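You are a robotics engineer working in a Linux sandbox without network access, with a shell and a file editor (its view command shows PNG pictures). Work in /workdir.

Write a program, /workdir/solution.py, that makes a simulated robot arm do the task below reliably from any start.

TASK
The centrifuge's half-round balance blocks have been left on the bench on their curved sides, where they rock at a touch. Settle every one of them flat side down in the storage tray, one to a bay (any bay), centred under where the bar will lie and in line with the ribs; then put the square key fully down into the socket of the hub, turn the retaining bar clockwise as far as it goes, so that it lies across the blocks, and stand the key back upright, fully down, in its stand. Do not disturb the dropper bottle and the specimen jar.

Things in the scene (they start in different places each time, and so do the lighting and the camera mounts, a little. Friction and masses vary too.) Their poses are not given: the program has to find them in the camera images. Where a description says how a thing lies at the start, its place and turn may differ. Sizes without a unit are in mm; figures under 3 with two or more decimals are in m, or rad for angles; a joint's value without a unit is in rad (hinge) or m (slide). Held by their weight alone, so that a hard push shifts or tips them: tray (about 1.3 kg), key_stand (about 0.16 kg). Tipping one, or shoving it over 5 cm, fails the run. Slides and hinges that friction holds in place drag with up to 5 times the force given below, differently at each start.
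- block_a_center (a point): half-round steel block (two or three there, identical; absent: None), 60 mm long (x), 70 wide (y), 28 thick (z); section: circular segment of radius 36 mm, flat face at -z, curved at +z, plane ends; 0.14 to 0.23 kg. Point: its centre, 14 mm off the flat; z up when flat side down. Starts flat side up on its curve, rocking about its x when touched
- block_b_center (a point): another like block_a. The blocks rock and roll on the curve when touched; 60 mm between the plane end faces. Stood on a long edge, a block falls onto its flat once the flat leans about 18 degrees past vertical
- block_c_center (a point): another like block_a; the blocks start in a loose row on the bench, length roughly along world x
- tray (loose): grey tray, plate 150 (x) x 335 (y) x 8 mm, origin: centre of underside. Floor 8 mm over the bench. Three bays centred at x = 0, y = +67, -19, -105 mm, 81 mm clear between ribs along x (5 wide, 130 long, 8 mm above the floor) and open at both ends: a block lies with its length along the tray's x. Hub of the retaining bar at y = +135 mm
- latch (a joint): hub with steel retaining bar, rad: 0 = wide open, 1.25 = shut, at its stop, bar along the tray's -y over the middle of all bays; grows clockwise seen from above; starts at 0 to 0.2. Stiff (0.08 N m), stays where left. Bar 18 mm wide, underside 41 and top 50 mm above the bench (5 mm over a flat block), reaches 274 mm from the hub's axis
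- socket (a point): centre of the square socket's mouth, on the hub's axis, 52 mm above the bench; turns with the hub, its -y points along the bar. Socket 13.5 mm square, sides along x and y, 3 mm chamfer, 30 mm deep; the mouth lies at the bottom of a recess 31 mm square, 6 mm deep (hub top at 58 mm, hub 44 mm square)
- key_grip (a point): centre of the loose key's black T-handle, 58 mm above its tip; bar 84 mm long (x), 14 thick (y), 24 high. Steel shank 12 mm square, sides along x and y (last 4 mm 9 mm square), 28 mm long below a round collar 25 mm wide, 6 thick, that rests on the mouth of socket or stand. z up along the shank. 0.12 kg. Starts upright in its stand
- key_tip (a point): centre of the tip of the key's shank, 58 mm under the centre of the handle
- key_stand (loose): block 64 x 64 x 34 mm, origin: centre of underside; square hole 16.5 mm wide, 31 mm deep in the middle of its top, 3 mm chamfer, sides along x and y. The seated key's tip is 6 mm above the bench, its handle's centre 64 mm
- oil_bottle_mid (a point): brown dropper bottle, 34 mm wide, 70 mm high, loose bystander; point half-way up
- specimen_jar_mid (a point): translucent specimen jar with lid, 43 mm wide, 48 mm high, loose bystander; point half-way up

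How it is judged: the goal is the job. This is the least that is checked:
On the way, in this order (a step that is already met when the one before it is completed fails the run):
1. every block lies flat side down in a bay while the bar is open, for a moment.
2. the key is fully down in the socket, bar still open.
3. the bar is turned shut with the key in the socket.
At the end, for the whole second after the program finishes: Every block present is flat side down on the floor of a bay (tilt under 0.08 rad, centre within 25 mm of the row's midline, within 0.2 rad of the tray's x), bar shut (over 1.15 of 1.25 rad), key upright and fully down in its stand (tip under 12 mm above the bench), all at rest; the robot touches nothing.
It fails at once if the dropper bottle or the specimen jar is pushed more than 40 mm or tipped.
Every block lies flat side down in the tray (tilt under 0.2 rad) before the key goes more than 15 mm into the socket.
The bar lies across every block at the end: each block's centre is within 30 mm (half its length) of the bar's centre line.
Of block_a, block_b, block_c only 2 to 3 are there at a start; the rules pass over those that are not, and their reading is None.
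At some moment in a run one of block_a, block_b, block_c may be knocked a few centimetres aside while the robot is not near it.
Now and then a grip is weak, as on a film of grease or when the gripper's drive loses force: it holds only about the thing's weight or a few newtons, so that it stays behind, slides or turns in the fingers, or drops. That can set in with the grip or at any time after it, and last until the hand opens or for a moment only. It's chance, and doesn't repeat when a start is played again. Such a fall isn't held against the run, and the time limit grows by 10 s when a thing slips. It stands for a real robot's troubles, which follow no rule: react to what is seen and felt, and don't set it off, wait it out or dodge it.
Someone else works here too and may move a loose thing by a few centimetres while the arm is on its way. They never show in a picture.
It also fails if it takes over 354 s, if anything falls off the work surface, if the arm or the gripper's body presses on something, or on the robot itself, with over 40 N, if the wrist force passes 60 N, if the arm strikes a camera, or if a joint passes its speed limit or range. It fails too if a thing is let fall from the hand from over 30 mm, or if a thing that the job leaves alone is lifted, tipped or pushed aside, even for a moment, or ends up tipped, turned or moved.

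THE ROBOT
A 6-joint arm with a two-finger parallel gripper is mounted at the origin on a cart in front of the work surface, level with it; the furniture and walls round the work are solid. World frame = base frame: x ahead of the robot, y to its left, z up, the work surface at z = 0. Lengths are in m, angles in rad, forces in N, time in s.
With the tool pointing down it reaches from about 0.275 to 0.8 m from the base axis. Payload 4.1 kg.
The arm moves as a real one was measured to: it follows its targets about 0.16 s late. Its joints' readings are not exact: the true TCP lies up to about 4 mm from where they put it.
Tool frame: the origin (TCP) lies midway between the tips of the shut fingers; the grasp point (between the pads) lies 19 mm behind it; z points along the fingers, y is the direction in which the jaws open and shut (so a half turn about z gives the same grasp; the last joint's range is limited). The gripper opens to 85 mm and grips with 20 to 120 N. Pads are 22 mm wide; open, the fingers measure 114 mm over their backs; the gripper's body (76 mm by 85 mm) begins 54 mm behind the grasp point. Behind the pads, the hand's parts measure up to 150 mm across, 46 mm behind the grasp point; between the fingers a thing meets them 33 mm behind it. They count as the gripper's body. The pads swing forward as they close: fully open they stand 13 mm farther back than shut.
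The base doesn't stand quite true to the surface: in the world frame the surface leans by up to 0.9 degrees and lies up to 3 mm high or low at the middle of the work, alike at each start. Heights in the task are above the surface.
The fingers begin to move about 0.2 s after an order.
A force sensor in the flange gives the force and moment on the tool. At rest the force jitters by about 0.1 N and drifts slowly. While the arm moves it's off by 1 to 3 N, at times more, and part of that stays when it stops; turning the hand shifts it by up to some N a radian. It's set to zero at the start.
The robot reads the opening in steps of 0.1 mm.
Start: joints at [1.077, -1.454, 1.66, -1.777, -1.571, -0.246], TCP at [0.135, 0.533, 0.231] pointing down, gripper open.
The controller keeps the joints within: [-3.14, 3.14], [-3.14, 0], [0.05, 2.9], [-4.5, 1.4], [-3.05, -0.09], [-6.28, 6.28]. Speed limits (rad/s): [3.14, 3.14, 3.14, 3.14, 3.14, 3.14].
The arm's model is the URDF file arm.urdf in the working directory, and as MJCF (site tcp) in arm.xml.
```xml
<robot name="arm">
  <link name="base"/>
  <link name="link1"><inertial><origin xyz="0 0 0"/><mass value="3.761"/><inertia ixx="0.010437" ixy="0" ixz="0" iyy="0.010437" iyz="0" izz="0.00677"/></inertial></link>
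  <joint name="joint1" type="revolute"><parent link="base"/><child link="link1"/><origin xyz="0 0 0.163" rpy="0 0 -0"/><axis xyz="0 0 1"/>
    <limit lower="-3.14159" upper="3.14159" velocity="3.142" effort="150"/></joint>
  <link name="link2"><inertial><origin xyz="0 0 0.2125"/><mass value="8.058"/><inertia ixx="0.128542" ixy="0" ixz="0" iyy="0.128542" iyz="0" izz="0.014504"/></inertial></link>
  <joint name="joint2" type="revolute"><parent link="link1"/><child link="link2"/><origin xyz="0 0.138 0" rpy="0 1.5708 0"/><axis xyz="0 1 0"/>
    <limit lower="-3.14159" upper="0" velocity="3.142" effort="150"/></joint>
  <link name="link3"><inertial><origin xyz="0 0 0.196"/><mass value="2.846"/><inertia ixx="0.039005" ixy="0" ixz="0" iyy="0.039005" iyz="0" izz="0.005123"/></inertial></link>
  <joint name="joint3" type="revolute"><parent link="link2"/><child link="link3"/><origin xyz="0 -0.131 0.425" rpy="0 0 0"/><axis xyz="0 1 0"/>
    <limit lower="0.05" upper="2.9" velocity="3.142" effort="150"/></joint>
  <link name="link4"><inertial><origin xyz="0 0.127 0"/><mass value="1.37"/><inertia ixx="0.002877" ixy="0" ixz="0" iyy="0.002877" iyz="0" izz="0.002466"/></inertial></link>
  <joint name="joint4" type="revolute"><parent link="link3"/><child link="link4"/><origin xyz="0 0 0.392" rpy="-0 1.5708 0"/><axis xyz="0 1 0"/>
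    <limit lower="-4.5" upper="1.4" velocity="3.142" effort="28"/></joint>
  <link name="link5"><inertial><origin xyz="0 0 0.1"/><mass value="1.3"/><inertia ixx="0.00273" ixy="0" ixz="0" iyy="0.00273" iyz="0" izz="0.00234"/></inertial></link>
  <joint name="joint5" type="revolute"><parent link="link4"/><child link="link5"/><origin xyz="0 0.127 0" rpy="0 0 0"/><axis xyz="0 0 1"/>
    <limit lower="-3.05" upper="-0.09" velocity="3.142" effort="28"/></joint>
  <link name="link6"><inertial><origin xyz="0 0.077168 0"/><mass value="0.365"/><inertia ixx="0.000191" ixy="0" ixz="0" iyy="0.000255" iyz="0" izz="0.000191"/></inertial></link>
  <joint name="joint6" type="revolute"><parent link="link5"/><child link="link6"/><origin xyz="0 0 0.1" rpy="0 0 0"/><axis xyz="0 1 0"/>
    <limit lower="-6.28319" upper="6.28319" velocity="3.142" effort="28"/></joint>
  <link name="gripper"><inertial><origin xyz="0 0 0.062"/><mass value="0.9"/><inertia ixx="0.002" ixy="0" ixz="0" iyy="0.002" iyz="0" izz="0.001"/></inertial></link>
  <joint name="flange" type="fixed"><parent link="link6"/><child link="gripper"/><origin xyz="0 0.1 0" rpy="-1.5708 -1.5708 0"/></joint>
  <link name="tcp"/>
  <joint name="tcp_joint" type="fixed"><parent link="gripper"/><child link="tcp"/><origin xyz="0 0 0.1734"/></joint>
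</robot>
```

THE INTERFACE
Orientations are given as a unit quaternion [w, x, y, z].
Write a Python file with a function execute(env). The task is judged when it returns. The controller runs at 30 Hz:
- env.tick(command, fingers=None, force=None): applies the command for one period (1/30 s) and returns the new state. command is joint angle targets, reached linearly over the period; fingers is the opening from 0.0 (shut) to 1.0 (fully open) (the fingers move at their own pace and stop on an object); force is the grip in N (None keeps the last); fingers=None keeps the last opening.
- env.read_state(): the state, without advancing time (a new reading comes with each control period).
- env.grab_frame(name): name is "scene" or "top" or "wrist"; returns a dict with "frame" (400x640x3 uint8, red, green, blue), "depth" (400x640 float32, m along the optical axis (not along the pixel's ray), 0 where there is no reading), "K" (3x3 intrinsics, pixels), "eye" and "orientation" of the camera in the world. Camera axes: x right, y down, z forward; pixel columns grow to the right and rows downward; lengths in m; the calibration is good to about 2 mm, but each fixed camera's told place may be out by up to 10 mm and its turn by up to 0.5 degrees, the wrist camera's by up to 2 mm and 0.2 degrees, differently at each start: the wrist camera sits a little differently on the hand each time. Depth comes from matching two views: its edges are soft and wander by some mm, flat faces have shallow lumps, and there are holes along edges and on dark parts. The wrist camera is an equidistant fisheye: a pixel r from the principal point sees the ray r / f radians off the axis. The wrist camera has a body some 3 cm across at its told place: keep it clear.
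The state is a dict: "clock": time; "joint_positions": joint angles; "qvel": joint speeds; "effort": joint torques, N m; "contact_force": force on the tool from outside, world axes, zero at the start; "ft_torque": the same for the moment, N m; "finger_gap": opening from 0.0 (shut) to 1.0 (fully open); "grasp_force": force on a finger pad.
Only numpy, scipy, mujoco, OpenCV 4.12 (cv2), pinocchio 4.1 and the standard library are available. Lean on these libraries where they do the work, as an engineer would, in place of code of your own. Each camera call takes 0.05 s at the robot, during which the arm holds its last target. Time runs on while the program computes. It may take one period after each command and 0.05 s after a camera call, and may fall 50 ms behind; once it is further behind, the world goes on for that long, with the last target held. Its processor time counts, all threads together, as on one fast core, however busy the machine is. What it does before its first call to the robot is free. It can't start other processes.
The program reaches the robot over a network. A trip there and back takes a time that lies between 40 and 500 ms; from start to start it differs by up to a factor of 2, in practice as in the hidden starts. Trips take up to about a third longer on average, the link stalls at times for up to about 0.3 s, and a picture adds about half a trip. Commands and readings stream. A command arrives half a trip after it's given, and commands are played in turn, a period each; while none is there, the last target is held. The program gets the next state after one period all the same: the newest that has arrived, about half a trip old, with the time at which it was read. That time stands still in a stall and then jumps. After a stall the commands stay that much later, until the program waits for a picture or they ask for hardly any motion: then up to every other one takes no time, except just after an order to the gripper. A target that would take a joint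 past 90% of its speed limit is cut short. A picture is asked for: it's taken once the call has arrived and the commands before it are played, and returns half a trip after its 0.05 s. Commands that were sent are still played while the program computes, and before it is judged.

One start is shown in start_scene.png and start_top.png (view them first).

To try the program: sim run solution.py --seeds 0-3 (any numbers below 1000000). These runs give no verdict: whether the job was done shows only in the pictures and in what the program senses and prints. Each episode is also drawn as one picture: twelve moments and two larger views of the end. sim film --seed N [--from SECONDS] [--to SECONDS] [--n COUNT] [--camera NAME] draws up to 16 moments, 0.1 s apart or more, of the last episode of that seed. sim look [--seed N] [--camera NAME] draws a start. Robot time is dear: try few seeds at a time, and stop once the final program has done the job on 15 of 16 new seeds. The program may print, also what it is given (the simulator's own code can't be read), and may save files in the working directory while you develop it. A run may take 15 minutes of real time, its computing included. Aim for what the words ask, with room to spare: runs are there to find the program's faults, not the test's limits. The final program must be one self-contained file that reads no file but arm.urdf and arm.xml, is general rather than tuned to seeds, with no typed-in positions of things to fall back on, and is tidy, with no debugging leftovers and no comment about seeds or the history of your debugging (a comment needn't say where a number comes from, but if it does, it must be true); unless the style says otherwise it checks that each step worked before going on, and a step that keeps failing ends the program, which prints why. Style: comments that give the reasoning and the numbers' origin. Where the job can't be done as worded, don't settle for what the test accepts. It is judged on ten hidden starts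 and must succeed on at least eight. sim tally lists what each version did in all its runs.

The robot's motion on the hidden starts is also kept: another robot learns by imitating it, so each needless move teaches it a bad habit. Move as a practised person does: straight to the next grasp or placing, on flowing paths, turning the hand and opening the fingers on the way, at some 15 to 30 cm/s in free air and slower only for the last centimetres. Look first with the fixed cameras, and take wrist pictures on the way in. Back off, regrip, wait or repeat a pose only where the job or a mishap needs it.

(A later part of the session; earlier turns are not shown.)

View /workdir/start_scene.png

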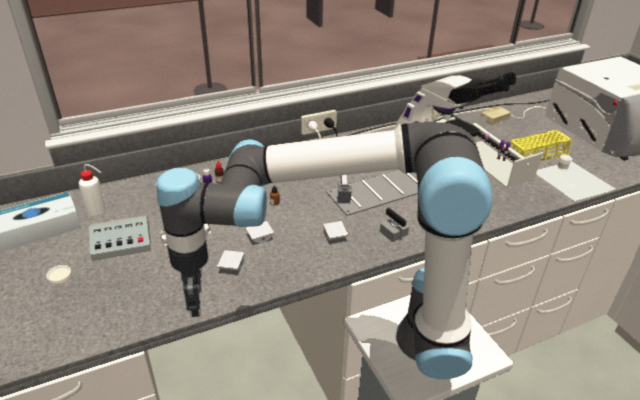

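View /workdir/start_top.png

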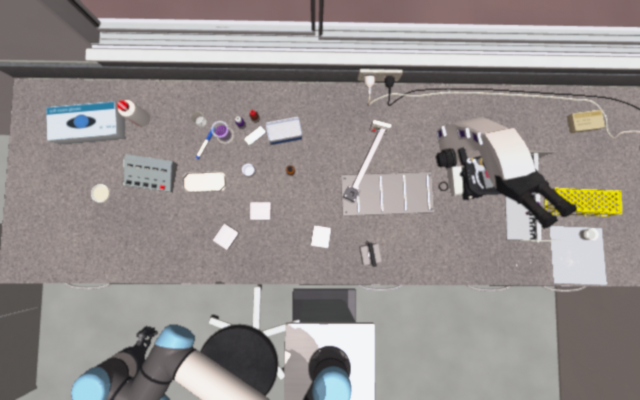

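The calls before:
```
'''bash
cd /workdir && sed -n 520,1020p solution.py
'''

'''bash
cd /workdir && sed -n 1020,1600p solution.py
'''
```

```text
    prior = np.r_[0.05, 0.05, 0.05, guess.stiff_axes]
    body = moved(least_squares(lambda x: np.r_[moved(x).distance(points) / MM, prior * x], np.zeros(6),
                               loss="soft_l1", max_nfev=15).x)
    return body, float(np.mean(np.abs(body.distance(points)) < 2 * MM))


def fit_held_key(view, hand):
    """The middle of the handle's top in the tool's axes, and the key's tilt in the fingers."""
    pose = np.r_[hand.translation[:2], bearing(hand.rotation[:, 0])]
    points = view.points[view.solid & (np.abs(view.height - hand.translation[2]) < 30 * MM)]
    x, y = to_local(pose, points[:, :2]).T
    on = (np.abs(x) < 28 * MM) & (np.abs(y) < 3.5 * MM)
    if on.sum() < 200:
        raise Mishap("the key is not to be seen in the fingers")
    x, z = x[on], points[on, 2].astype(float)
    slope, top = least_squares(lambda line: (np.polyval(line, x) - z) / MM, [0, np.median(z)], loss="cauchy").x
    tilt = -np.arctan(slope)
    # Towards the camera the handle stands clear of the fingers.
    model = handle_edges(top + slope * 36 * MM, 16 * MM)
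    model[:, 4:] += slope * (model[:, :1] - 36 * MM)
    model[model[:, 2] == 1, 0] += 12 * MM * slope
    model[:, 0] *= np.cos(tilt)
    frame = trace(view, model, pose, "key in the fingers", may_turn=False)
    middle = np.r_[frame[:2], top + slope * to_local(pose, frame[:2])[0]]
    return hand.actInv(middle), tilt + np.arcsin(hand.rotation[2, 0])


def on_tray(tray, xy, margin=0.0):
    return np.all(np.abs(to_local(tray, xy)) < np.array(PLATE_HALF) + margin, -1)


def find_blocks(heights, tray, others, near=None, limit=0.25):
    """The blocks in a height map, best fit first.  `others` are places of things that are not blocks."""
    found = []
    for lie, (template, period) in BLOCK_TEMPLATES.items():
        for ground in (0.0, PLATE_TOP):
            top = ground + (BLOCK_LENGTH if lie == "end" else BLOCK_THICK)
            places = heights.places(top - 7 * MM, top + 7 * MM)
            places = places[on_tray(tray, places, 10 * MM) == (ground > 0)]
            for other in others:
                places = places[np.linalg.norm(places - other[:2], axis=1) > 45 * MM]
            if near is not None:
                places = places[np.linalg.norm(places - near[:2], axis=1) < 90 * MM]
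            raised, yaws = template + (0, 0, ground, ground), np.arange(0, period - 0.01, np.pi / 12)
            misfit = heights.misfit(raised, places, yaws).min(1)
            while len(places) and misfit.min() < limit + 0.1:
                best = places[np.argmin(misfit)]
                frame, fit = heights.match(raised, best[None], yaws)
                found.append((fit, Block.resting(lie, frame, ground)))
                apart = np.linalg.norm(places - best, axis=1) > 45 * MM
                places, misfit = places[apart], misfit[apart]
    blocks = []
    for fit, block in sorted(found, key=lambda item: item[0]):
        if fit < limit and all(np.linalg.norm(block.p - b.p) > 45 * MM for b in blocks):
            blocks.append(block)
    return blocks


def tray_from_hub(frame):
    return np.array([*to_bench(frame, (0, -HUB_Y)), frame[2]])


def hub_of(tray):
    return to_bench(tray, (0, HUB_Y))


def around(xy, half, step):
    return np.asarray(xy[:2]) + grid(span(half, step), span(half, step))


# ---------------------------------------------------------------------------- the arm

def spheres(*rows):
    return np.array(rows, float) * MM


# Spheres (x, y, z, radius) that cover the hand, in the tool's axes about the grasp point.
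# The body's front is a ring of small ones, because its rim comes nearest to the bench.
HAND = spheres(*[(0, s * 47, z, 13) for s in (-1, 1) for z in (2, -18)],
               *[(0, s * y, -47, 19) for s in (-1, 1) for y in (25, 56)],
               *[(27 * np.cos(a), 31 * np.sin(a), -66, 12) for a in np.arange(8) * np.pi / 4],
               *[(0, 0, z, 43) for z in (-95, -130, -165)],
               (78, -8, -125, 22))      # the wrist camera, at its told place
# The same for links 1 to 6, in their joints' frames.  The sizes are a UR5e's, rounded up.
LINKS = [spheres((0, 0, -120, 80), (0, 0, -50, 70), (0, 0, 20, 65)),
         spheres((0, -20, 0, 70), *[(0, 0, z, 56) for z in range(70, 430, 70)], (0, -20, 425, 70)),
         spheres((0, 40, 0, 65), *[(0, 0, z, 44) for z in range(70, 400, 54)]),
         spheres((0, 0, 0, 55), (0, 60, 0, 45), (0, 127, -15, 48)),
         spheres((0, 0, 45, 45), (0, -15, 100, 48)),
         spheres((0, 50, 0, 45))]
JOINT_LOW = np.array([-3.14, -3.14, 0.05, -4.5, -3.05, -6.28])
JOINT_HIGH = np.array([3.14, 0, 2.9, 1.4, -0.09, 6.28])
JOINT_SPEED = 2.3                       # rad/s; the controller cuts targets short at 2.83
STIFFNESS = 50e3                        # N/m between the joint readings and a hard contact
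RAMP = 0.45                             # s to get up to speed


def placed(balls, pose):
    """Spheres fixed to the hand, in the bench frame."""
    return np.c_[balls[:, :3] @ hand_rotation(pose).T + pose[:3], balls[:, 3]]


def path(start, legs, step=DT):
    """Poses, `step` s apart, through (pose, speed) legs.

    Each leg speeds up while the one before it slows down, which rounds the corners.
    """
    moves, end, last_ramp, here = [], 0.0, 0.0, start
    for pose, speed in legs:
        change = pose - here
        cruise = max(np.linalg.norm(change[:3]) / speed, np.hypot(*change[3:]) / TURN_RATE)
        if cruise < 1e-4:
            continue
        ramp = min(RAMP, np.sqrt(cruise * RAMP))
        cruise = max(cruise, ramp)
        begin = end - min(ramp, last_ramp)
        moves.append((change, begin, cruise, ramp))
        end, last_ramp, here = begin + cruise + ramp, ramp, pose

    def run_up(t, ramp):
        """Distance at unit speed, reached along a half cosine."""
        u = np.clip(t, 0, ramp)
        return (u - ramp / np.pi * np.sin(np.pi * u / ramp)) / 2 + np.maximum(t - ramp, 0)

    times = np.arange(1, int(end / step) + 2) * step
    poses = np.tile(start, (len(times), 1))
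    for change, begin, cruise, ramp in moves:
        t = times - begin
        poses += np.outer((run_up(t, ramp) - run_up(t - cruise, ramp)) / cruise, change)
    return poses


class Arm:
    """Kinematics in the bench frame."""

    def __init__(self):
        self.model = pin.buildModelFromUrdf("arm.urdf")
        tcp = self.model.frames[self.model.getFrameId("tcp")]
        back = pin.SE3(np.eye(3), np.array([0, 0, -GRASP_BEHIND_TCP]))
        self.frame = self.model.addFrame(
            pin.Frame("grasp", tcp.parentJoint, tcp.placement * back, pin.FrameType.OP_FRAME))
        self.data = self.model.createData()
        self.bench = pin.SE3.Identity()     # the bench frame in the base frame
        # The bench's height as the last wrist picture had it.  It takes up the height
        # errors of the joint readings near the place where the picture was taken.
        self.floor = 0.0

    def hand(self, q):
        pin.framesForwardKinematics(self.model, self.data, np.asarray(q, float))
        return self.bench.actInv(self.data.oMf[self.frame])

    def pose(self, q):
        hand = self.hand(q)
        _, tilt, yaw = pin.rpy.matrixToRpy(hand.rotation)
        return hand_pose(hand.translation, hand.translation[2] - self.floor, yaw, tilt)

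    def joints(self, poses, q):
        """Joint angles along the poses, from q on; None if out of reach or of the joints' range."""
        result = []
        for pose in poses:
            goal = self.bench * pin.SE3(hand_rotation(pose), pose[:3] + (0, 0, self.floor))
            for _ in range(25):
                jacobian = pin.computeFrameJacobian(self.model, self.data, q, self.frame)
                pin.framesForwardKinematics(self.model, self.data, q)
                error = pin.log6(self.data.oMf[self.frame].actInv(goal)).vector
                step = np.linalg.solve(jacobian.T @ jacobian + 1e-7 * np.eye(6), jacobian.T @ error)
                size = np.abs(step).max()
                q = q + step * min(1, 0.3 / (size + 1e-9))
                if size < 2e-3:             # Newton's method leaves about the square of this
                    break
            else:
                return None
            result.append(q)
        result = np.array(result)
        return result if np.all((result > JOINT_LOW + 0.04) & (result < JOINT_HIGH - 0.04)) else None

    def links(self, q):
        """The links' spheres, one array for each link."""
        pin.forwardKinematics(self.model, self.data, q)
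        frames = [self.bench.actInv(self.data.oMi[i + 1]) for i in range(6)]
        return [np.c_[balls[:, :3] @ frame.rotation.T + frame.translation, balls[:, 3]]
                for balls, frame in zip(LINKS, frames)]


def gap_between(a, b):
    return np.min(np.linalg.norm(a[:, None, :3] - b[:, :3], axis=-1) - a[:, None, 3] - b[:, 3])


class Obstacles:
    """Distances to whatever stands on the bench, taken as solid from its top down."""
    LEVELS = np.array([13, 20, 27, 33, 40, 50, 60, 70, 80, 100, 130, 170, 220, 300, 450]) * MM

    def __init__(self, height):
        # For each layer, the distance across to the nearest cell that reaches into it.
        self.across = np.stack([cv2.distanceTransform((~(height > level)).astype(np.uint8), cv2.DIST_L2, 3)
                                for level in self.LEVELS[:-1]], -1).reshape(height.size, -1)

    def clearance(self, balls):
        across = np.minimum(self.across[HeightMap.index(balls[..., :2])] * HeightMap.CELL, 1)
        above = np.maximum(balls[..., 2:3] - self.LEVELS[1:], 0)
        return np.sqrt(np.min(across ** 2 + above ** 2, -1)) - balls[..., 3]


class Robot:
    """Motion, gripper and cameras."""

    def __init__(self, env, arm):
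        self.env, self.arm = env, arm
        self.state = env.read_state()
        self.q = np.array(self.state["joint_positions"], float)
        self.holding = None                 # width of the thing in the fingers
        self.order = {}                     # for the gripper, sent with the next command
        # From the start the wrist camera sees a wide piece of bench, and it is the truest camera.
        view = View(env.grab_frame("wrist"), arm.bench, True)
        self.camera = arm.hand(self.q).actInv(view.told)
        arm.bench = self.top_frame = pin.SE3(plane_rotation(view.plane), np.array([0, 0, view.plane[2]]))
        self.pose = arm.pose(self.q)
        # A pose has no roll, so the start's slight one is faded out during the first move.
        self.slack = self.q - arm.joints([self.pose], self.q)[0]

    @property
    def gap(self):
        return self.state["finger_gap"] * JAW_SPAN

    @property
    def force(self):
        return np.array(self.state["contact_force"], float)

    def tick(self):
        self.slack = self.slack * 0.9
        self.state = self.env.tick(self.q + self.slack, **self.order)
        self.order = {}

    def wait(self, seconds):
        for _ in range(round(seconds / DT)):
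            self.tick()

    def step_to(self, pose):
        q = self.arm.joints([pose], self.q)
        if q is None:
            raise Mishap("a pose is out of reach")
        self.pose, self.q = pose, q[0]
        self.tick()

    def dropped(self):
        return self.holding is not None and self.gap < self.holding - 6 * MM

    def move(self, *legs, fingers=None):
        """Follow the legs; give way if the hand hits something, brake if it loses its load.

        The fingers are set to a new width halfway, when they are clear of what they left.
        """
        poses = np.r_[[self.pose], path(self.pose, legs)]
        qs = self.arm.joints(poses, self.q)
        if qs is None:
            raise Mishap("a path is out of reach")
        pace = min(1, JOINT_SPEED * DT / (np.abs(np.diff(qs, axis=0)).max() + 1e-9))
        rest, lost, at, last = self.force, False, 0.0, len(poses) - 1
        while at < last and pace > 0:
            at = min(at + pace, last)
            i = min(int(at), last - 1)
            self.pose, self.q = (a[i] + (at - i) * (a[i + 1] - a[i]) for a in (poses, qs))
            if fingers is not None and at > last / 2:
                self.set_fingers(fingers)
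                fingers = None
            self.tick()
            rest += 0.05 * (self.force - rest)              # the sensor drifts as the hand turns
            # Motion alone gives up to 6 N, and a load that is taken off is no collision.
            if np.linalg.norm(self.force - rest) > 22 and np.linalg.norm(self.force) > np.linalg.norm(rest):
                self.give_way(self.force - rest)
                raise Mishap("the hand ran into something")
            lost = lost or self.dropped()
            pace -= 0.15 * lost
        if lost:
            raise Mishap("the load slipped out of the fingers")

    def give_way(self, push):
        """Return to where the hand was when it felt this push, and yield a little to it."""
        back = self.arm.pose(self.state["joint_positions"])
        back[3] = nearest(back[3], self.pose[3])
        back[:3] += 5 * MM * push / np.linalg.norm(push)
        for pose in np.linspace(self.pose, back, 7)[1:]:
            self.step_to(pose)

    def approach(self, goal, lined_up, speed=NEAR):
        """Move in on a goal just seen, with the sideways correction over by the height `lined_up`."""
        self.move((at_height(goal, max(min(lined_up, self.pose[2]), goal[2])), NEAR), (goal, speed))

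    def lower(self, z, limit, lead=lambda left: 4 * MM):
        """Go straight down to z, unless the push up passes `limit` first: then ease off and give the push.

        A contact is felt 0.3 s late or more, and grows by 11 N for each mm that the target runs
        on.  So the target leads the last reading by no more than lead(height left), which bounds
        the force however slow the link is.
        """
        rest, speed, waited = self.force, 0.0, 0.0
        for _ in range(600):
            reached = self.arm.pose(self.state["joint_positions"])[2]
            push = self.force - rest
            if push[2] > limit:
                for pose in np.linspace(self.pose, at_height(self.pose, reached + push[2] / STIFFNESS), 4)[1:]:
                    self.step_to(pose)
                return push
            waited += DT * (self.pose[2] <= z)
            if reached < z + 0.3 * MM or waited > 0.6:
                return None
            if self.dropped():
                raise Mishap("the load slipped out of the fingers")
            floor = reached - lead(self.pose[2] - z)
            speed += 0.5 * (np.clip((self.pose[2] - floor) / 0.1, 0, 0.06) - speed)
            self.step_to(at_height(self.pose, max(z, self.pose[2] - speed * DT)))
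        raise Mishap("the hand does not come down")

    def set_fingers(self, width, force=None):
        self.order = {"fingers": width / JAW_SPAN, "force": force}

    def grip(self, width, force):
        """Close on a thing of this width."""
        self.set_fingers(0, force)
        start = self.gap
        for _ in range(60):
            before = self.state
            self.tick()
            still = (self.state["clock"] > before["clock"]  # a stalled link repeats its reading
                     and abs(self.gap - before["finger_gap"] * JAW_SPAN) < 0.3 * MM)
            if still and self.gap < start - 2 * MM and (self.state["grasp_force"] > 1 or self.gap < width + 2 * MM):
                break
        if abs(self.gap - width) > 4 * MM:
            raise Mishap(f"the fingers closed to {self.gap / MM:.0f} mm, not {width / MM:.0f} mm")
        self.holding = self.gap

    def start_opening(self, width):
        self.holding = None
        self.set_fingers(width)
        self.tick()

    def await_opening(self, width):
        for _ in range(75):
            if self.gap > width:
                return
            self.tick()
        raise Failure("the fingers do not open")

    def realign(self, error):
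        """Shift the bench frame, so that what the wrist camera sees falls where the top camera has it."""
        self.arm.bench = self.arm.bench * pin.SE3(np.eye(3), np.r_[error, 0])
        self.pose = self.pose - (*error, 0, 0, 0)

    def look(self):
        """A wrist view and its height map, without the hand and what it holds."""
        view = View(self.env.grab_frame("wrist"), self.arm.bench, True)
        self.pose = at_height(self.pose, self.pose[2] + self.arm.floor - view.floor)
        self.arm.floor = view.floor
        self.state = self.env.read_state()
        view.hand = pin.SE3(view.R, view.eye) * self.camera.inverse()
        points = view.points[::2, ::2][view.solid[::2, ::2]]
        return view, HeightMap(points[(points[:, 2] < self.pose[2] - 22 * MM) & (points[:, 2] > -0.02)])

    def look_from_above(self):
        """A view from the top camera and its height map, without the arm."""
        view = View(self.env.grab_frame("top"), self.top_frame, False)
        self.state = self.env.read_state()
        balls = np.concatenate(self.arm.links(self.q) + [placed(HAND, self.pose)])
        view.hide(balls[:, :3])
        return view, HeightMap(view.points[view.solid & (view.height > -0.03)])


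# ---------------------------------------------------------------------------- the job

# Grips, N.  The light ones let a thing slide in the pads before the wrist is overloaded;
# the bar may need 0.4 N m, which pries at the 22 mm pads with 18 N.
SWING_GRIP, LIGHT_GRIP, TURNING_GRIP = 30, 20, 70
HOVER = 0.09                            # height of the grasp point for a wrist picture of a block
SAFE = 18 * MM                          # wanted clearance: the top camera's 10 mm and some more
TOP_GRASP = 3 * MM                      # above a block's centre: the pads clear the ground by 3 mm
KEY_GRASP = 8 * MM                      # below the handle's top: the pads clear the hub by 9 mm

# Tilts (at the pick, at the set-down) for turning a block over.  They add up to 124 degrees,
# which leans it 34 degrees, against the 18 at which it tips.  The limits come from the bench:
# at -64 the gripper's body clears it by 12 mm, and at +60 the camera by 20 mm.
SWINGS = np.array([(-64, 60), (52, -72), (46, -78)]) * DEG
RIGHTINGS = np.array([(-35, 35), (35, -35)]) * DEG  # for a block that has fallen on its end


@dataclass
class Flip:
    """The hand's poses for turning one block over."""
    block: Block
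    look: np.ndarray
    pick: np.ndarray
    place: np.ndarray
    swing: np.ndarray


def pick_pose(block, yaw, tilt):
    """The leaning grasp of a block that is not on its flat, with the yaw nearest to `yaw`."""
    if block.lie == "end":
        # By its long edges, near the upper end.
        yaw = nearest(block.yaw + np.pi / 2, yaw, np.pi)
        return hand_pose(block.p - 12 * MM * block.R[:, 2], block.p[2] + 14 * MM, yaw, tilt)
    # By its end faces, 5 mm under the flat, and 13 mm towards the hand so that the near
    # edge stays 11 mm clear of the linkage between the fingers.
    yaw = nearest(block.yaw, yaw, np.pi)
    point = block.p - 9 * MM * block.R[:, 2] + 13 * MM * np.sign(tilt) * np.r_[heading(yaw), 0]
    return hand_pose(point, point[2], yaw, tilt)


def look_pose(pick):
    """On the way in to a leaning grasp, where the camera has the whole block in view."""
    return hand_pose(pick[:2] + 35 * MM * np.sign(pick[4]) * heading(pick[3]), HOVER, *pick[3:])


def place_pose(block, pick, xy, yaw, tilt):
    """Where the hand stands the block 1 mm over the bench."""
    pose = hand_pose(xy, 0, yaw, tilt)
    return at_height(pose, 1 * MM - block.carried(pick, pose).lowest())


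def block_spheres(block, pose):
    """Spheres that cover a block held at this pose, in the tool's axes."""
    centres = grid([-14 * MM, 14 * MM], [-19 * MM, 19 * MM]) @ block.R[:, :2].T + block.p - 4 * MM * block.R[:, 2]
    return np.c_[(centres - pose[:3]) @ hand_rotation(pose), np.full(4, 24 * MM)]


NO_LOAD = np.zeros((0, 4))
KEY_SPHERES = spheres((0, 0, 52, 12), (0, 0, 30, 15), (32, 0, 4, 16), (-32, 0, 4, 16))


class Job:
    def __init__(self, env, arm):
        self.arm = arm
        self.robot = Robot(env, arm)
        view, self.map = self.robot.look_from_above()
        hub, misfit = self.map.match(HUB_TEMPLATE, self.map.places(40 * MM, 64 * MM), span(np.pi, 0.06))
        if misfit > 0.3:
            raise Failure("the tray's hub and bar are not to be seen")
        tray, _ = self.map.match(TRAY_TEMPLATE, hub[None, :2], hub[2] - 1.15 + span(0.3, 0.02))
        tray = tray_from_hub(tray)
        self.tray = match_picture(view, TRAY_DRAWING, 12 * MM, tray, 24 * MM, tray[2] + span(0.12, 0.02))
        self.bar_turn = hub[2] - self.tray[2]           # still to go until it is shut
        self.key, misfit = self.map.match(key_template(KEY_TOP), self.map.places(60 * MM, 82 * MM), span(np.pi / 2, 0.13))
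        if misfit > 0.3:
            raise Failure("the key is not to be seen in its stand")
        self.stand = self.key.copy()
        self.key_top = KEY_TOP                          # where it last stood: in the stand or the socket
        self.aligned = self.key_fallen = self.key_held = self.shut = self.stowed = False
        self.aside = self.robot.pose                    # here the arm hides nothing from above
        self.bar_level = np.zeros((0, 2))               # points seen at the height of the bar
        self.drawn = 0.0                                # how far the hub has been drawn aside
        self.bays = set()                               # those that hold a block
        self.loose = self.loose_blocks(view)
        self.count = len(self.loose)
        if self.count not in (2, 3):
            raise Failure(f"{self.count} blocks seen, where there should be two or three")

    # ------------------------------------------------------------------ knowing the bench

    def others(self):
        return [hub_of(self.tray), self.stand]

    def bay(self, y):
        return to_bench(self.tray, (0, y))

    def is_laid(self, block):
        return any(np.linalg.norm(block.p[:2] - self.bay(y)) < 45 * MM for y in self.bays)

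    def loose_blocks(self, view):
        """The blocks in the map that have not been laid in a bay."""
        blocks = []
        for block in find_blocks(self.map, self.tray, self.others(), limit=0.33):
            if block.lie != "end":
                # From above a flat cannot be told from a curve; the wrist camera will tell.
                frame = match_picture(view, BLOCK_DRAWING, block.p[2] + BLOCK_THICK / 2, block.p,
                                      12 * MM, span(np.pi / 2, 0.08))
                block = Block.resting("curve", frame, block.lowest())
            if not self.is_laid(block):
                blocks.append(block)
        return blocks

    @staticmethod
    def paint(height, block, margin, level):
        """Set a map's height over a block's outline."""
        cells = np.abs(HeightMap.XY - block.p[:2]).max(-1) < 70 * MM
        local = to_local(np.r_[block.p[:2], block.yaw], HeightMap.XY[cells])
        inside = np.all(np.abs(local) < np.array([BLOCK_WIDTH, BLOCK_LENGTH]) / 2 + margin, 1)
        height[cells] = np.where(inside, level, height[cells])
        return height

    def height_without(self, block):
        """The map with this block, and its soft edges, taken out."""
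        return self.paint(self.map.height.copy(), block, 15 * MM, 0)

    def forget(self, block):
        self.map.height = self.height_without(block)
        self.loose = [other for other in self.loose if other is not block]

    def note(self, block):
        """Put a block seen by the wrist camera in place of the nearest known one."""
        old = min(self.loose, key=lambda other: np.linalg.norm(other.p - block.p), default=None)
        if old is not None and len(self.loose) + len(self.bays) >= self.count:
            self.forget(old)
```

```text
            self.forget(old)
        self.loose.append(block)
        self.paint(self.map.height, block, 0, 2 * block.p[2] - block.lowest())

    def survey(self):
        """Bring the map up to date wherever the arm does not hide the bench."""
        view, seen = self.robot.look_from_above()
        self.map.height = np.where(np.isnan(seen.height), self.map.height, seen.height)
        return view

    def see_block(self, view, heights, near):
        """The block nearest to a place, from a wrist view."""
        if self.shut:                                       # look past the bar
            heights.height[heights.height > 42 * MM] = np.nan
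        blocks = find_blocks(heights, self.tray, self.others(), near)
        if not blocks:
            raise Mishap("a block is not where it was expected")
        block, share = fit_body(view, min(blocks, key=lambda b: np.linalg.norm(b.p[:2] - near[:2])))
        if share < 0.6:
            raise Mishap("a block's shape does not match")
        return block

    def blocks_in(self, view, heights):
        """All loose blocks that a wrist view shows clearly."""
        fits = [fit_body(view, block) for block in find_blocks(heights, self.tray, self.others(), limit=0.2)
                if not self.is_laid(block)]
        return [block for block, share in fits if share > 0.8]

    def see_tray(self, view, heights):
        before = guess = self.tray
        places = around(hub_of(before), 54 * MM, 6 * MM)
        for tries_left in reversed(range(6)):
            try:
                self.tray = trace(view, TRAY_EDGES, guess, "tray")
                break
            except Mishap:                                  # it has been moved: try the next best match
                if not tries_left:
                    raise
                places = places[np.linalg.norm(places - hub_of(guess), axis=1) > 8 * MM]
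                guess = tray_from_hub(heights.match(TRAY_TEMPLATE, places, before[2] + span(0.24, 0.04))[0])
        if np.linalg.norm(self.tray[:2] - before[:2]) > 8 * MM:
            self.bar_level = self.bar_level[:0]             # they show the bar where it no longer is
        if self.robot.pose[2] > 0.075:                      # lower down, the fingers would be among them
            level = view.solid & (view.height > BAR_UNDERSIDE - 3 * MM) & (view.height < BAR_TOP + 3 * MM)
            self.bar_level = np.r_[self.bar_level, view.points[level][:, :2]]

    def check_bays(self, heights, tray):
        """Any laid block that this map shows off the middle of its bay counts as loose again."""
        shifts = span(84 * MM, 2 * MM)
        for y in list(self.bays):
            misfit = heights.misfit(BAY_TEMPLATE, to_bench(tray, grid(shifts, [y])), [tray[2]])[:, 0]
            shift = np.mean(shifts[misfit < misfit.min() + 0.02])
            centred = misfit[np.abs(shifts) <= 4 * MM].min()
            print("bay", y, shift, misfit.min(), centred)
            # A bay that is out of sight fits every shift alike.
            if centred > UNSEEN + 0.1 or (abs(shift) > 11 * MM and centred > misfit.min() + 0.05):
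                self.bays.remove(y)
                self.loose.append(Block.resting("flat", np.r_[to_bench(self.tray, (shift, y)), self.tray[2]], PLATE_TOP))

    # ------------------------------------------------------------------ getting about

    def obstacles(self, height):
        """Those of a height map, and the ribs, which are too thin for the top camera."""
        return Obstacles(np.where(on_tray(self.tray, HeightMap.XY, -6 * MM), np.fmax(height, 2 * PLATE_TOP), height))

    def room(self, poses, q, obstacles, load=NO_LOAD):
        """Clearance of each sphere at each pose, and the last joints; None if the arm cannot do it."""
        qs = self.arm.joints(poses, q)
        if qs is None:
            return None, None
        rows = []
        for pose, q in zip(poses, qs):
            links, hand = self.arm.links(q), placed(np.r_[HAND, load], pose)
            wrist = np.concatenate(links[3:])
            own = min(gap_between(np.r_[hand, wrist], np.concatenate(links[:2])),
                      gap_between(hand, links[2]), np.min(wrist[:, 2] - wrist[:, 3]))
            if own < 10 * MM:
                return None, None
            rows.append(np.r_[obstacles.clearance(np.concatenate([hand, wrist, links[2]])), own - 12 * MM])
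        return np.array(rows), qs[-1]

    def route(self, start, q, goal, obstacles, load=NO_LOAD, rise=0.0, descend=0.0):
        """The lowest way from start to goal that keeps clear: its legs, last joints and shortfall.

        It leaves upwards to the height `rise` and arrives from the height `descend`.
        """
        best = (None, None, SAFE + 4 * MM)                  # any shorter and something would touch
        for upright, cruise in product((False, True), (0, 0.11, 0.14, 0.18, 0.24)):
            vias = [at_height(start, max(start[2], rise, cruise)), at_height(goal, max(goal[2], descend, cruise))]
            if upright:                                     # a leaning hand sweeps wide as it turns
                vias[1:1] = [hand_pose(via, via[2], via[3]) for via in vias]
            legs = [(via, FAST) for via in vias] + [(goal, NEAR)]
            room, last = self.room(np.r_[[start], path(start, legs, 0.15)], q, obstacles, load)
            if room is None:
                continue
            # No part needs more room on the way than it has at either end.
            shortfall = np.max(np.minimum(np.minimum(room[0], room[-1]) - 2 * MM, SAFE) - room)
            if shortfall < best[2] - 2 * MM:
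                best = (legs, last, max(shortfall, 0))
                self.dbg = (upright, cruise, room[:, :len(HAND)].min(), room[:, len(HAND) + len(load):].min())
            if shortfall < 3 * MM:
                break
        return best

    def go(self, goal, load=NO_LOAD, rise=0.0, descend=0.0, fingers=None):
        robot = self.robot
        legs, _, _ = self.route(robot.pose, robot.q, goal, self.obstacles(self.map.height), load, rise, descend)
        if legs is None:
            raise Mishap("there is no way to the next place")
        robot.move(*legs, fingers=fingers)

    # ------------------------------------------------------------------ blocks

    def free_bay(self):
        """The empty bay nearest to the hub, and so to the blocks."""
        return next(y for y in BAYS if y not in self.bays)

    def plan_flip(self, blocks):
        """The cheapest way to turn one of the blocks over.  Costs are in m of travel."""
        robot, picks = self.robot, []
        for block in blocks:
            height = self.height_without(block)
            obstacles = self.obstacles(height)
            for swing in RIGHTINGS if block.lie == "end" else SWINGS:
                first = pick_pose(block, robot.pose[3], swing[0])
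                for turn in (0, np.pi * np.sign(np.pi / 2 - first[3])):
                    pick = pick_pose(block, first[3] + turn, swing[0])
                    room = obstacles.clearance(np.array([placed(HAND, pick + u * (look_pose(pick) - pick))
                                                         for u in (0, 0.3, 0.6, 1)])).min()
                    cost = (crowding(room) + 0.15 * abs(pick[3] - robot.pose[3]) + 0.1 * (abs(swing[1]) > 75 * DEG)
                            + 0.1 * (swing[0] > 0) + 0.5 * np.linalg.norm(look_pose(pick)[:2] - robot.pose[:2]))
                    picks.append((cost, block, pick, swing, height, obstacles))
        best = (np.inf, None)
        for cost, block, pick, swing, height, obstacles in sorted(picks, key=lambda item: item[0]):
            if cost >= best[0]:
                break
            look = look_pose(pick)
            room, q = self.room(np.r_[np.linspace(robot.pose, look, 6)[1:], [pick]], robot.q, obstacles)
            if room is None:
                continue
            more, place = self.plan_place(block, pick, q, swing[1], height, obstacles)
            cost += more + crowding(room[-2:, len(HAND):].min())
            if cost < best[0]:
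                best = (cost, Flip(block, look, pick, place, swing))
        if best[1] is None:
            raise Failure("there is no room to turn a block over")
        print('plan', best[0], best[1].pick, best[1].place)
        return best[1]

    def plan_place(self, block, pick, q, tilt, height, obstacles):
        """The free spot on the way to the tray at which to tip the block, and what it adds to the way."""
        bay = self.bay(self.free_bay())
        bare = (np.abs(cv2.blur(np.nan_to_num(height, nan=1), (3, 3))) < 9 * MM) & ~on_tray(self.tray, HeightMap.XY)
        free = cv2.distanceTransform(bare.astype(np.uint8), cv2.DIST_L2, 3).ravel() * HeightMap.CELL
        spots = around(block.p, 0.3, 0.025)
        reach = np.linalg.norm(spots, axis=1)
        spots = spots[(free[HeightMap.index(spots)] > 55 * MM) & (reach > 0.34) & (reach < 0.72)]
        way = np.linalg.norm(spots - pick[:2], axis=1)
        way = 1.1 * way + np.linalg.norm(spots - bay, axis=1) - np.linalg.norm(bay - pick[:2])
        options = []
        for yaw in pick[3] + span(np.pi / 2, np.pi / 8):
            pose = place_pose(block, pick, (0, 0), yaw, tilt)
            upright = hand_pose((0, 0), BLOCK_THICK / 2 + TOP_GRASP, yaw)
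            balls = np.r_[placed(HAND, pose), placed(HAND[:8], upright)]
            room = obstacles.clearance(balls + np.c_[spots, np.zeros((len(spots), 2))][:, None]).min(1)
            # The block reaches 46 mm from its centre, and may skid as it settles.
            room = np.minimum(room, free[HeightMap.index(spots)] - 60 * MM)
            turning = abs(yaw - pick[3]) + abs(yaw - self.tray[2] - np.pi / 2)
            cost = way + crowding(room) + 0.15 * turning + 0.01 * abs(yaw - pick[3])
            options += [(cost[i], pose + (*spots[i], 0, 0, 0)) for i in np.argsort(cost)[:40:4]]
        best = (np.inf, None)
        for cost, place in sorted(options, key=lambda item: item[0])[:25]:
            if cost >= best[0]:
                break
            room, _ = self.room(np.linspace(at_height(pick, HOVER), place, 6)[1:], q, obstacles)
            if room is not None:
                cost += crowding(room[:, len(HAND):].min())
                best = min(best, (cost, place), key=lambda item: item[0])
        return best

    def over_plate(self, grasp, block):
        """The grasp, raised if a finger would come down on the tray's plate beside the block."""
        fingers = placed(HAND[:4], grasp)[:, :2]
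        beside = block.lowest() < PLATE_TOP / 2 and on_tray(self.tray, fingers, 12 * MM).any()
        return at_height(grasp, grasp[2] + 5 * MM * beside)

    def turn_over(self):
        """Turn one loose block over on the bench.  Gives the place where it lies on its flat."""
        robot, flip = self.robot, self.plan_flip(self.loose)
        for _ in range(3):
            self.go(flip.look, rise=0.07, fingers=JAW_SPAN)
            view, heights = robot.look()
            expected, block = flip.block, self.see_block(view, heights, flip.block.p)
            print("seen", block.lie, block.p - expected.p, wrap(block.yaw - expected.yaw, np.pi), block.R[2])
            knocked = [other for other in (self.blocks_in(view, heights) if len(self.loose) > 1 else [])
                       if all(np.linalg.norm(other.p - known.p) > 22 * MM for known in [block, *self.loose])]
            error = block.p[:2] - expected.p[:2]
            if not self.aligned and np.linalg.norm(error) < 22 * MM:    # more is not the camera's error
                self.aligned = True
                robot.realign(error)
                for seen in (block, *knocked):
                    seen.p[:2] -= error
            for seen in (block, *knocked):
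                self.note(seen)
            if block.lie == "flat":
                return block.p[:2]
            if (knocked or block.lie != expected.lie or np.linalg.norm(block.p - expected.p) > 12 * MM
                    or abs(wrap(block.yaw - expected.yaw, np.pi)) > 0.2):
                flip = self.plan_flip([block])
            pick = self.over_plate(pick_pose(block, *flip.pick[3:]), block)
            if np.abs(pick - robot.pose)[3:].max() < 0.7:
                break
        else:
            raise Mishap("a block looks different from every side")
        place = place_pose(block, pick, flip.place, *flip.place[3:])
        # The open fingers have 12 mm to either side, so any larger correction is made above the block.
        sideways = np.linalg.norm(look_pose(pick)[:2] - robot.pose[:2]) + 0.04 * np.abs(pick - robot.pose)[3:].sum()
        above = [((look_pose(pick) * 3 + pick) / 4, NEAR)] if sideways > 12 * MM else []
        robot.move(*above, (pick, NEAR))
        robot.grip(BLOCK_WIDTH if block.lie == "end" else BLOCK_LENGTH, SWING_GRIP)
        self.forget(block)
        self.go(place, block_spheres(block, pick), rise=pick[2] + 45 * MM, descend=place[2] + 30 * MM)
        held = robot.gap
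        robot.start_opening(JAW_SPAN)
        robot.await_opening(held + 4 * MM)
        # Its edge skids back as it settles, so that it ends up about under the grasp point.
        return place[:2]

    def lay_in_bay(self, block):
        """From above a block that lies on its flat: grip it and lay it in the next bay."""
        robot, bay = self.robot, self.free_bay()
        grasp = hand_pose(block.p, block.p[2] + TOP_GRASP, nearest(block.yaw, robot.pose[3], np.pi))
        x, y = to_local(np.r_[hub_of(self.tray), self.tray[2] + self.bar_turn], block.p[:2])
        if abs(x) < 70 * MM and -0.3 < y < 0:               # keep the outer finger off the open bar
            grasp[:2] += 14 * MM * heading(nearest(block.yaw, self.tray[2] - np.pi / 2, np.pi))
        grasp = self.over_plate(grasp, block)
        robot.approach(grasp, block.p[2] + 45 * MM)
        robot.grip(BLOCK_LENGTH, LIGHT_GRIP)
        self.forget(block)
        yaw = nearest(self.tray[2] + np.pi / 2, grasp[3], np.pi)
        self.go(hand_pose(self.bay(bay), HOVER + 5 * MM, yaw), block_spheres(block, grasp), rise=0.07)

        # One picture shows the tray, and whether the block has shifted in the fingers.
        view, heights = robot.look()
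        self.see_tray(view, heights)
        now = np.r_[view.hand.translation, nearest(bearing(view.hand.rotation[:, 0]), yaw), 0]
        expected = block.carried(grasp, now)
        held, share = fit_body(view, expected, between_fingers=True)
        print("held", to_local(np.r_[expected.p[:2], yaw], held.p[:2]), held.p[2] - expected.p[2], share)
        if share < 0.6 or robot.dropped():
            raise Mishap("the block has shifted in the fingers")
        place = hand_pose((0, 0), 0, nearest(self.tray[2] + np.pi / 2, yaw, np.pi))
        place[:3] = np.r_[self.bay(bay), PLATE_TOP + BLOCK_THICK / 2 + 0.5 * MM] - held.carried(now, place).p
        robot.approach(place, HOVER - 2 * MM)               # the hub's corner passes within 4 mm

        # The fingers take 0.3 s to let go, which is time for a picture from above.
< truncated lines 257-303 >
...          and abs(block.p[2] - PLATE_TOP - BLOCK_THICK / 2) < 2 * MM
                and abs(wrap(block.yaw - self.tray[2] - np.pi / 2, np.pi)) < 0.08)
        return bay if good else None

    def settle_one(self):
        """Bring one loose block into the tray."""
        robot = self.robot
        if not self.loose:
            raise Mishap("a block is missing")
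        flat = [block for block in self.loose if block.lie == "flat"]
        if flat:
            near, yaw = flat[0].p[:2], nearest(flat[0].yaw, np.pi / 2, np.pi)
        else:
            near, yaw = self.turn_over(), robot.pose[3]
        self.go(hand_pose(near, HOVER, yaw), rise=HOVER * bool(flat), fingers=JAW_SPAN)
        view, heights = robot.look()
        if on_tray(self.tray, near, 30 * MM):
            self.see_tray(view, heights)
        block = self.see_block(view, heights, near)
        self.note(block)
        print("landed", block.lie, block.p[:2] - near, block.p[2], wrap(block.yaw - yaw, np.pi))
        if block.lie != "flat":
            raise Mishap("the block does not lie on its flat")
        if self.bay_of(block) is not None:
            self.bays.add(self.bay_of(block))
            self.loose = [other for other in self.loose if other is not block]
        elif self.shut:
            self.straighten(block)
        else:
            self.lay_in_bay(block)

    # ------------------------------------------------------------------ the key

    def take_key(self):
        """Grip the handle, in the stand or, after a slip, in the socket."""
        robot, top = self.robot, self.key_top
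        in_stand = top == KEY_TOP
        # The camera goes on the side from which it will have the bar in view.
        yaw = nearest(self.key[2], self.tray[2] + self.bar_turn - np.pi / 2 + 0.3, np.pi)
        self.go(hand_pose(self.key, top + 40 * MM, yaw), rise=0.07, fingers=55 * MM)
        view, heights = robot.look()
        key, misfit = heights.match(key_template(top), around(self.key, 60 * MM, 4 * MM), yaw + span(1.5, 0.1))
        print("key", misfit, key - self.key)
        if misfit > 0.12:
            self.key_fallen = True
            raise Mishap("the key does not stand where it was left")
        self.key = trace(view, handle_edges(top, -32 * MM), key, "key")
        if in_stand:
            self.see_stand(view, heights, self.key)
        robot.approach(hand_pose(self.key, top - KEY_GRASP, self.key[2]), top + 22 * MM)
        robot.grip(14 * MM, LIGHT_GRIP)
        self.key_held, self.stowed = True, False
        self.in_hand = (np.array([0, 0, -KEY_GRASP]), 0.0)

    def see_stand(self, view, heights, near):
        stand, misfit = heights.match(STAND_TEMPLATE, around(near, 54 * MM, 6 * MM), near[2] + span(0.8, 0.1))
        print("stand", misfit, stand - near)
        if misfit > 0.3:
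            raise Mishap("the stand is not where it was")
        self.stand = trace(view, STAND_EDGES, stand, "stand")

    def key_pose(self, xy, top, yaw):
        """The hand's pose that holds the key upright, with the top of its handle here."""
        middle, tilt = self.in_hand
        pose = hand_pose(xy, top, yaw, -tilt)
        pose[:3] -= hand_rotation(pose) @ middle
        return pose

    def carry_key(self, frame, rim):
        """Carry the key to a square hole, and take a picture of both.  Gives it and the hand's yaw."""
        robot = self.robot
        yaw = nearest(frame[2], robot.pose[3], np.pi / 2)
        # Straight above the hole the handle would hide it, so stop 20 mm short.
        hover = hand_pose(frame[:2] - 20 * MM * heading(yaw), rim + KEY_LENGTH - KEY_GRASP + 25 * MM, yaw)
        self.go(hover, KEY_SPHERES, rise=self.key_top + KEY_SHANK + 35 * MM)
        view, heights = robot.look()
        if robot.dropped():
            raise Mishap("the load slipped out of the fingers")
        self.in_hand = fit_held_key(view, view.hand)
        print("in hand", *self.in_hand)
        return view, heights, yaw

    def seat_key(self, frame, mouth, yaw):
        """Put the key down a square hole until its collar is felt on the mouth."""
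        robot, top = self.robot, mouth - KEY_SHANK + KEY_LENGTH
        seat = self.key_pose(frame, top, nearest(frame[2], yaw, np.pi / 2))
        robot.approach(at_height(seat, seat[2] + KEY_SHANK + 2 * MM), seat[2] + KEY_SHANK + 12 * MM, NEAR / 2)
        self.key, self.key_top = np.r_[frame[:2], seat[3]], top

        def lead(left):
            """Short while the tip and then the shank's shoulder pass the chamfer; nothing is met below."""
            return np.interp(left / MM, [17.5, 19.5], [12, 4]) * MM

        self.feel_into_hole(seat[2] - 1.5 * MM, lead, 1.2 * MM)

    def feel_into_hole(self, z, lead, nudge):
        """Lower the key to z or to a contact just above it, following the chamfer if it catches."""
        robot = self.robot
        for _ in range(5):
            push = robot.lower(z, 7, lead)
            print("seated", push, robot.pose[2] - z)
            if robot.pose[2] < z + 3.5 * MM:
                return
            side = np.linalg.norm(push[:2])
            if side < 1:
                break
            robot.move((robot.pose + (*(push[:2] / side * nudge), 0, 0, 0), NEAR / 8))
            robot.wait(0.25)
        raise Mishap("the key does not go down the hole")

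    def insert_key(self):
        """Put the key in the socket, unless a block turns out to need settling again first."""
        view, heights, yaw = self.carry_key(np.r_[hub_of(self.tray), self.tray[2] + self.bar_turn], HUB_TOP)
        self.see_tray(view, heights)
        self.check_bays(heights, self.tray)
        if not self.loose:
            self.seat_key(self.see_bar(view, heights, HUB_EDGES), SOCKET_MOUTH, yaw)

    def see_bar(self, view, heights, model=BAR_EDGES):
        """The hub's frame, and from it the turn that the bar has still to go."""
        hub, _ = heights.match(HUB_TEMPLATE, hub_of(self.tray)[None], self.tray[2] + 0.6 + span(0.8, 0.04))
        hub = trace(view, model, np.r_[hub_of(self.tray), hub[2]], "hub")
        self.bar_turn = hub[2] - self.tray[2]
        print("hub", hub[:2] - hub_of(self.tray), self.bar_turn)
        return hub

    def in_the_way(self):
        """Whatever stands in or near the rest of the bar's sweep, as (distance, turn) from the hub."""
        x, y = to_local(np.r_[hub_of(self.tray), self.tray[2] + self.bar_turn], self.bar_level).T
        distance, turn = np.hypot(x, y), np.arctan2(-x, -y)
        # 20 mm from its middle is clear of the bar's own soft edges.
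        near = (-x > 20 * MM) & (turn < self.bar_turn) & (distance > 0.2) & (distance < BAR_REACH + 20 * MM)
        return distance[near], turn[near]

    def draw_tray(self, away, distance):
        """Draw the tray by the seated key, to put this much more room between the hub and a heading."""
        robot = self.robot
        # Drawn more across its length, the tray swivels, and its middle moves only about half as far.
        direction = heading((away + nearest(self.tray[2], away)) / 2)
        pull = -direction * distance / (direction @ heading(away))
        self.drawn += np.linalg.norm(pull)
        if self.drawn > 70 * MM:
            raise Failure("something stands in the bar's way, and the tray may not be moved that far")
        print(f"Something stands in the bar's way: drawing the hub {np.linalg.norm(pull) / MM:.0f} mm away from it.")
        robot.move((robot.pose + (*pull, 0, 0, 0), NEAR / 3))
        before = self.tray
        self.key[:2] += pull
        self.tray = tray_from_hub(np.r_[hub_of(self.tray) + pull, self.tray[2] - to_local(self.tray, self.tray[:2] + pull)[0] / 0.25])
        robot.wait(0.1)
        view, heights = robot.look()
        guess = self.tray
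        self.see_tray(view, heights)
        print("drawn", self.tray - before, self.tray - guess)
        self.see_bar(view, heights)

    def turn_key(self, careful):
        """Turn clockwise until resistance is felt, slowly for the first `careful` rad; then unwind."""
        robot, start = self.robot, self.robot.pose
        *axis, top = start[:3] + hand_rotation(start) @ self.in_hand[0]
        square = nearest(self.tray[2], start[3] - self.bar_turn, np.pi / 2)     # the shut socket's yaw
        # The key takes up its play, and the pads twist by 0.05 to 0.17 rad, before the stop is met.
        earliest, latest = square - KEY_PLAY - 0.03, square - KEY_PLAY - 0.35
        yaw, rate, rest, drag, felt = start[3], 0.0, robot.state["ft_torque"][2], [], False
        while yaw > latest and not felt and abs(robot.gap - robot.holding) < 4 * MM:
            top_rate = 0.4 if start[3] - yaw < careful else 1.1
            rate = min(rate + 3 * DT, top_rate, np.sqrt(0.18 ** 2 + 2 * 2.5 * max(yaw - earliest, 0)))
            yaw -= rate * DT
            robot.step_to(self.key_pose(axis, top, yaw))
            reached = nearest(self.arm.pose(robot.state["joint_positions"])[3], yaw)
            torque = robot.state["ft_torque"][2] - rest
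            if earliest < reached < start[3] - KEY_PLAY - 0.15:
                drag.append(torque)
            # The hinge drags with 0.4 N m at most; at about 1 N m the key jumps round in the socket.
            felt = torque > (np.median(drag[-15:]) + 0.2 if len(drag) > 5 and reached < earliest else 0.68)
        print("turned", felt, yaw - earliest, reached - earliest, start[3] - reached, np.median(drag or [0]), torque)
        # Back to the middle of the play, so that the key comes out freely.
        robot.move((self.key_pose(axis, top, min(max(reached + 0.22, yaw), square - KEY_PLAY / 3) if reached < earliest
                                  else reached + 0.25), NEAR))
        self.key[2] = robot.pose[3]
        return felt

    def turn_bar(self):
        """Turn the bar to its stop, making room for it if need be, and see that it is shut."""
        robot = self.robot
        robot.set_fingers(0, TURNING_GRIP)
        distance, turn = self.in_the_way()
        careful, lacking = 0.0, 0.0
        if len(distance) > 20:
            nearest_edge = np.percentile(distance, 5)
            away = self.tray[2] + self.bar_turn - np.pi / 2 - np.median(turn[distance < nearest_edge + 10 * MM])
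            careful, lacking = np.percentile(turn, 95) + KEY_PLAY + 0.15, BAR_REACH + 5 * MM - nearest_edge
            print("way", len(distance), nearest_edge, careful, away)
        for _ in range(4):
            if lacking > 2 * MM:
                self.draw_tray(away, lacking)
            felt = self.turn_key(careful)
            view, heights = robot.look()
            self.see_tray(view, heights)
            self.see_bar(view, heights)
            self.shut = self.bar_turn < (0.04 if felt else 0.02)
            if self.shut:
                return
            if not felt or self.bar_turn < 0.3:
                break
            # Stopped short, well before the blocks: its tip has met something.
            away, lacking, careful = self.tray[2] + self.bar_turn - np.pi / 2, 9 * MM, 0.7
        self.let_go_of_key()
        raise Mishap("the bar is not shut")

    def let_go_of_key(self):
        self.key_held = False
        self.robot.start_opening(45 * MM)
        self.robot.await_opening(30 * MM)

    def stow_key(self):
        """Stand the key in its stand, let go and draw back."""
        robot = self.robot
        view, heights, yaw = self.carry_key(self.stand, STAND_TOP)
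        self.see_stand(view, heights, self.stand)
        self.seat_key(self.stand, STAND_TOP, yaw)
        self.let_go_of_key()
        robot.move((at_height(robot.pose, KEY_TOP + 50 * MM), FAST))
        view, heights = robot.look()
        tops = heights.at(to_bench(self.key, grid(span(24 * MM, 4 * MM), [0])))
        print("stowed", tops)
        if not np.mean(np.abs(tops - KEY_TOP) < 3 * MM) > 0.6:
            raise Mishap("the key does not stand right in its stand")
        self.stowed = True

    def inspect(self):
        """A last look from above, where the hub tells that camera's error."""
        _, heights = self.robot.look_from_above()
        hub, misfit = heights.match(HUB_TEMPLATE, around(hub_of(self.tray), 20 * MM, 4 * MM), self.tray[2] + span(0.04, 0.01))
        print("inspect", hub - np.r_[hub_of(self.tray), self.tray[2]], misfit)
        self.check_bays(heights, tray_from_hub(hub) if misfit < 0.2 else self.tray)

    def see_fallen_key(self):
        """The fallen key in a new wrist picture, if it is there.  It may lie partly on the tray or a rib."""
        view, heights = self.robot.look()
        found = [(None, 0.9)]                               # a block passes for it with up to 0.87
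        for ground in (0.0, PLATE_TOP / 2, PLATE_TOP, 14 * MM):
            frame, misfit = heights.match(FALLEN_KEY_TEMPLATE + (0, 0, ground, ground),
                                          heights.places(ground + 19 * MM, ground + 32 * MM), span(np.pi, 0.13))
            if misfit < 0.22:
                found.append(fit_body(view, Key.lying(frame, ground)))
        with suppress(Mishap):                              # later on the leaning hand will hide it
            self.see_stand(view, heights, self.stand)
        print("fallen", [(f[0] and f[0].p, round(f[1], 2)) for f in found])
        return max(found, key=lambda item: item[1])[0]

    def pick_fallen_key(self):
        """Grip the key by its collar.  Gives the key and the hand's pose."""
        robot, hub = self.robot, hub_of(self.tray)

        def grasp(key, back):
            """Leaning towards the handle, so that the hand leans 72 degrees once the key is upright."""
            pose = hand_pose(key.p - 3 * MM * key.R[:, 2], key.p[2], bearing(key.R[:, 2]),
                             np.arccos(key.R[2, 2]) - 72 * DEG)
            return pose - back * np.r_[hand_rotation(pose)[:, 2], 0, 0]

        # Look under the hand first, then along the way that the key is carried.
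        for xy in (robot.pose[:2], (self.stand[:2] + hub) / 2, self.stand[:2], hub):
            self.go(hand_pose(xy, 0.17, robot.pose[3]))
            key = self.see_fallen_key()
            if key is not None:
                self.go(grasp(key, 85 * MM), fingers=38 * MM)
                key = self.see_fallen_key()
            if key is not None:
                break
        else:
            self.key_fallen = False                         # so it is looked for where it last stood
            raise Mishap("the key is not lying anywhere that it could be picked up")
        pick = grasp(key, 10 * MM)                          # the fingertips just clear the ground
        robot.move((grasp(key, 55 * MM), NEAR), (at_height(pick, pick[2] + 16 * MM), NEAR / 2))
        if robot.lower(pick[2], 4) is not None:             # on the tray or a rib
            robot.move((at_height(robot.pose, robot.pose[2] + 2 * MM), NEAR))
        robot.grip(25 * MM, LIGHT_GRIP)                     # a hard squeeze would cant the thin collar
        return key, robot.pose
```

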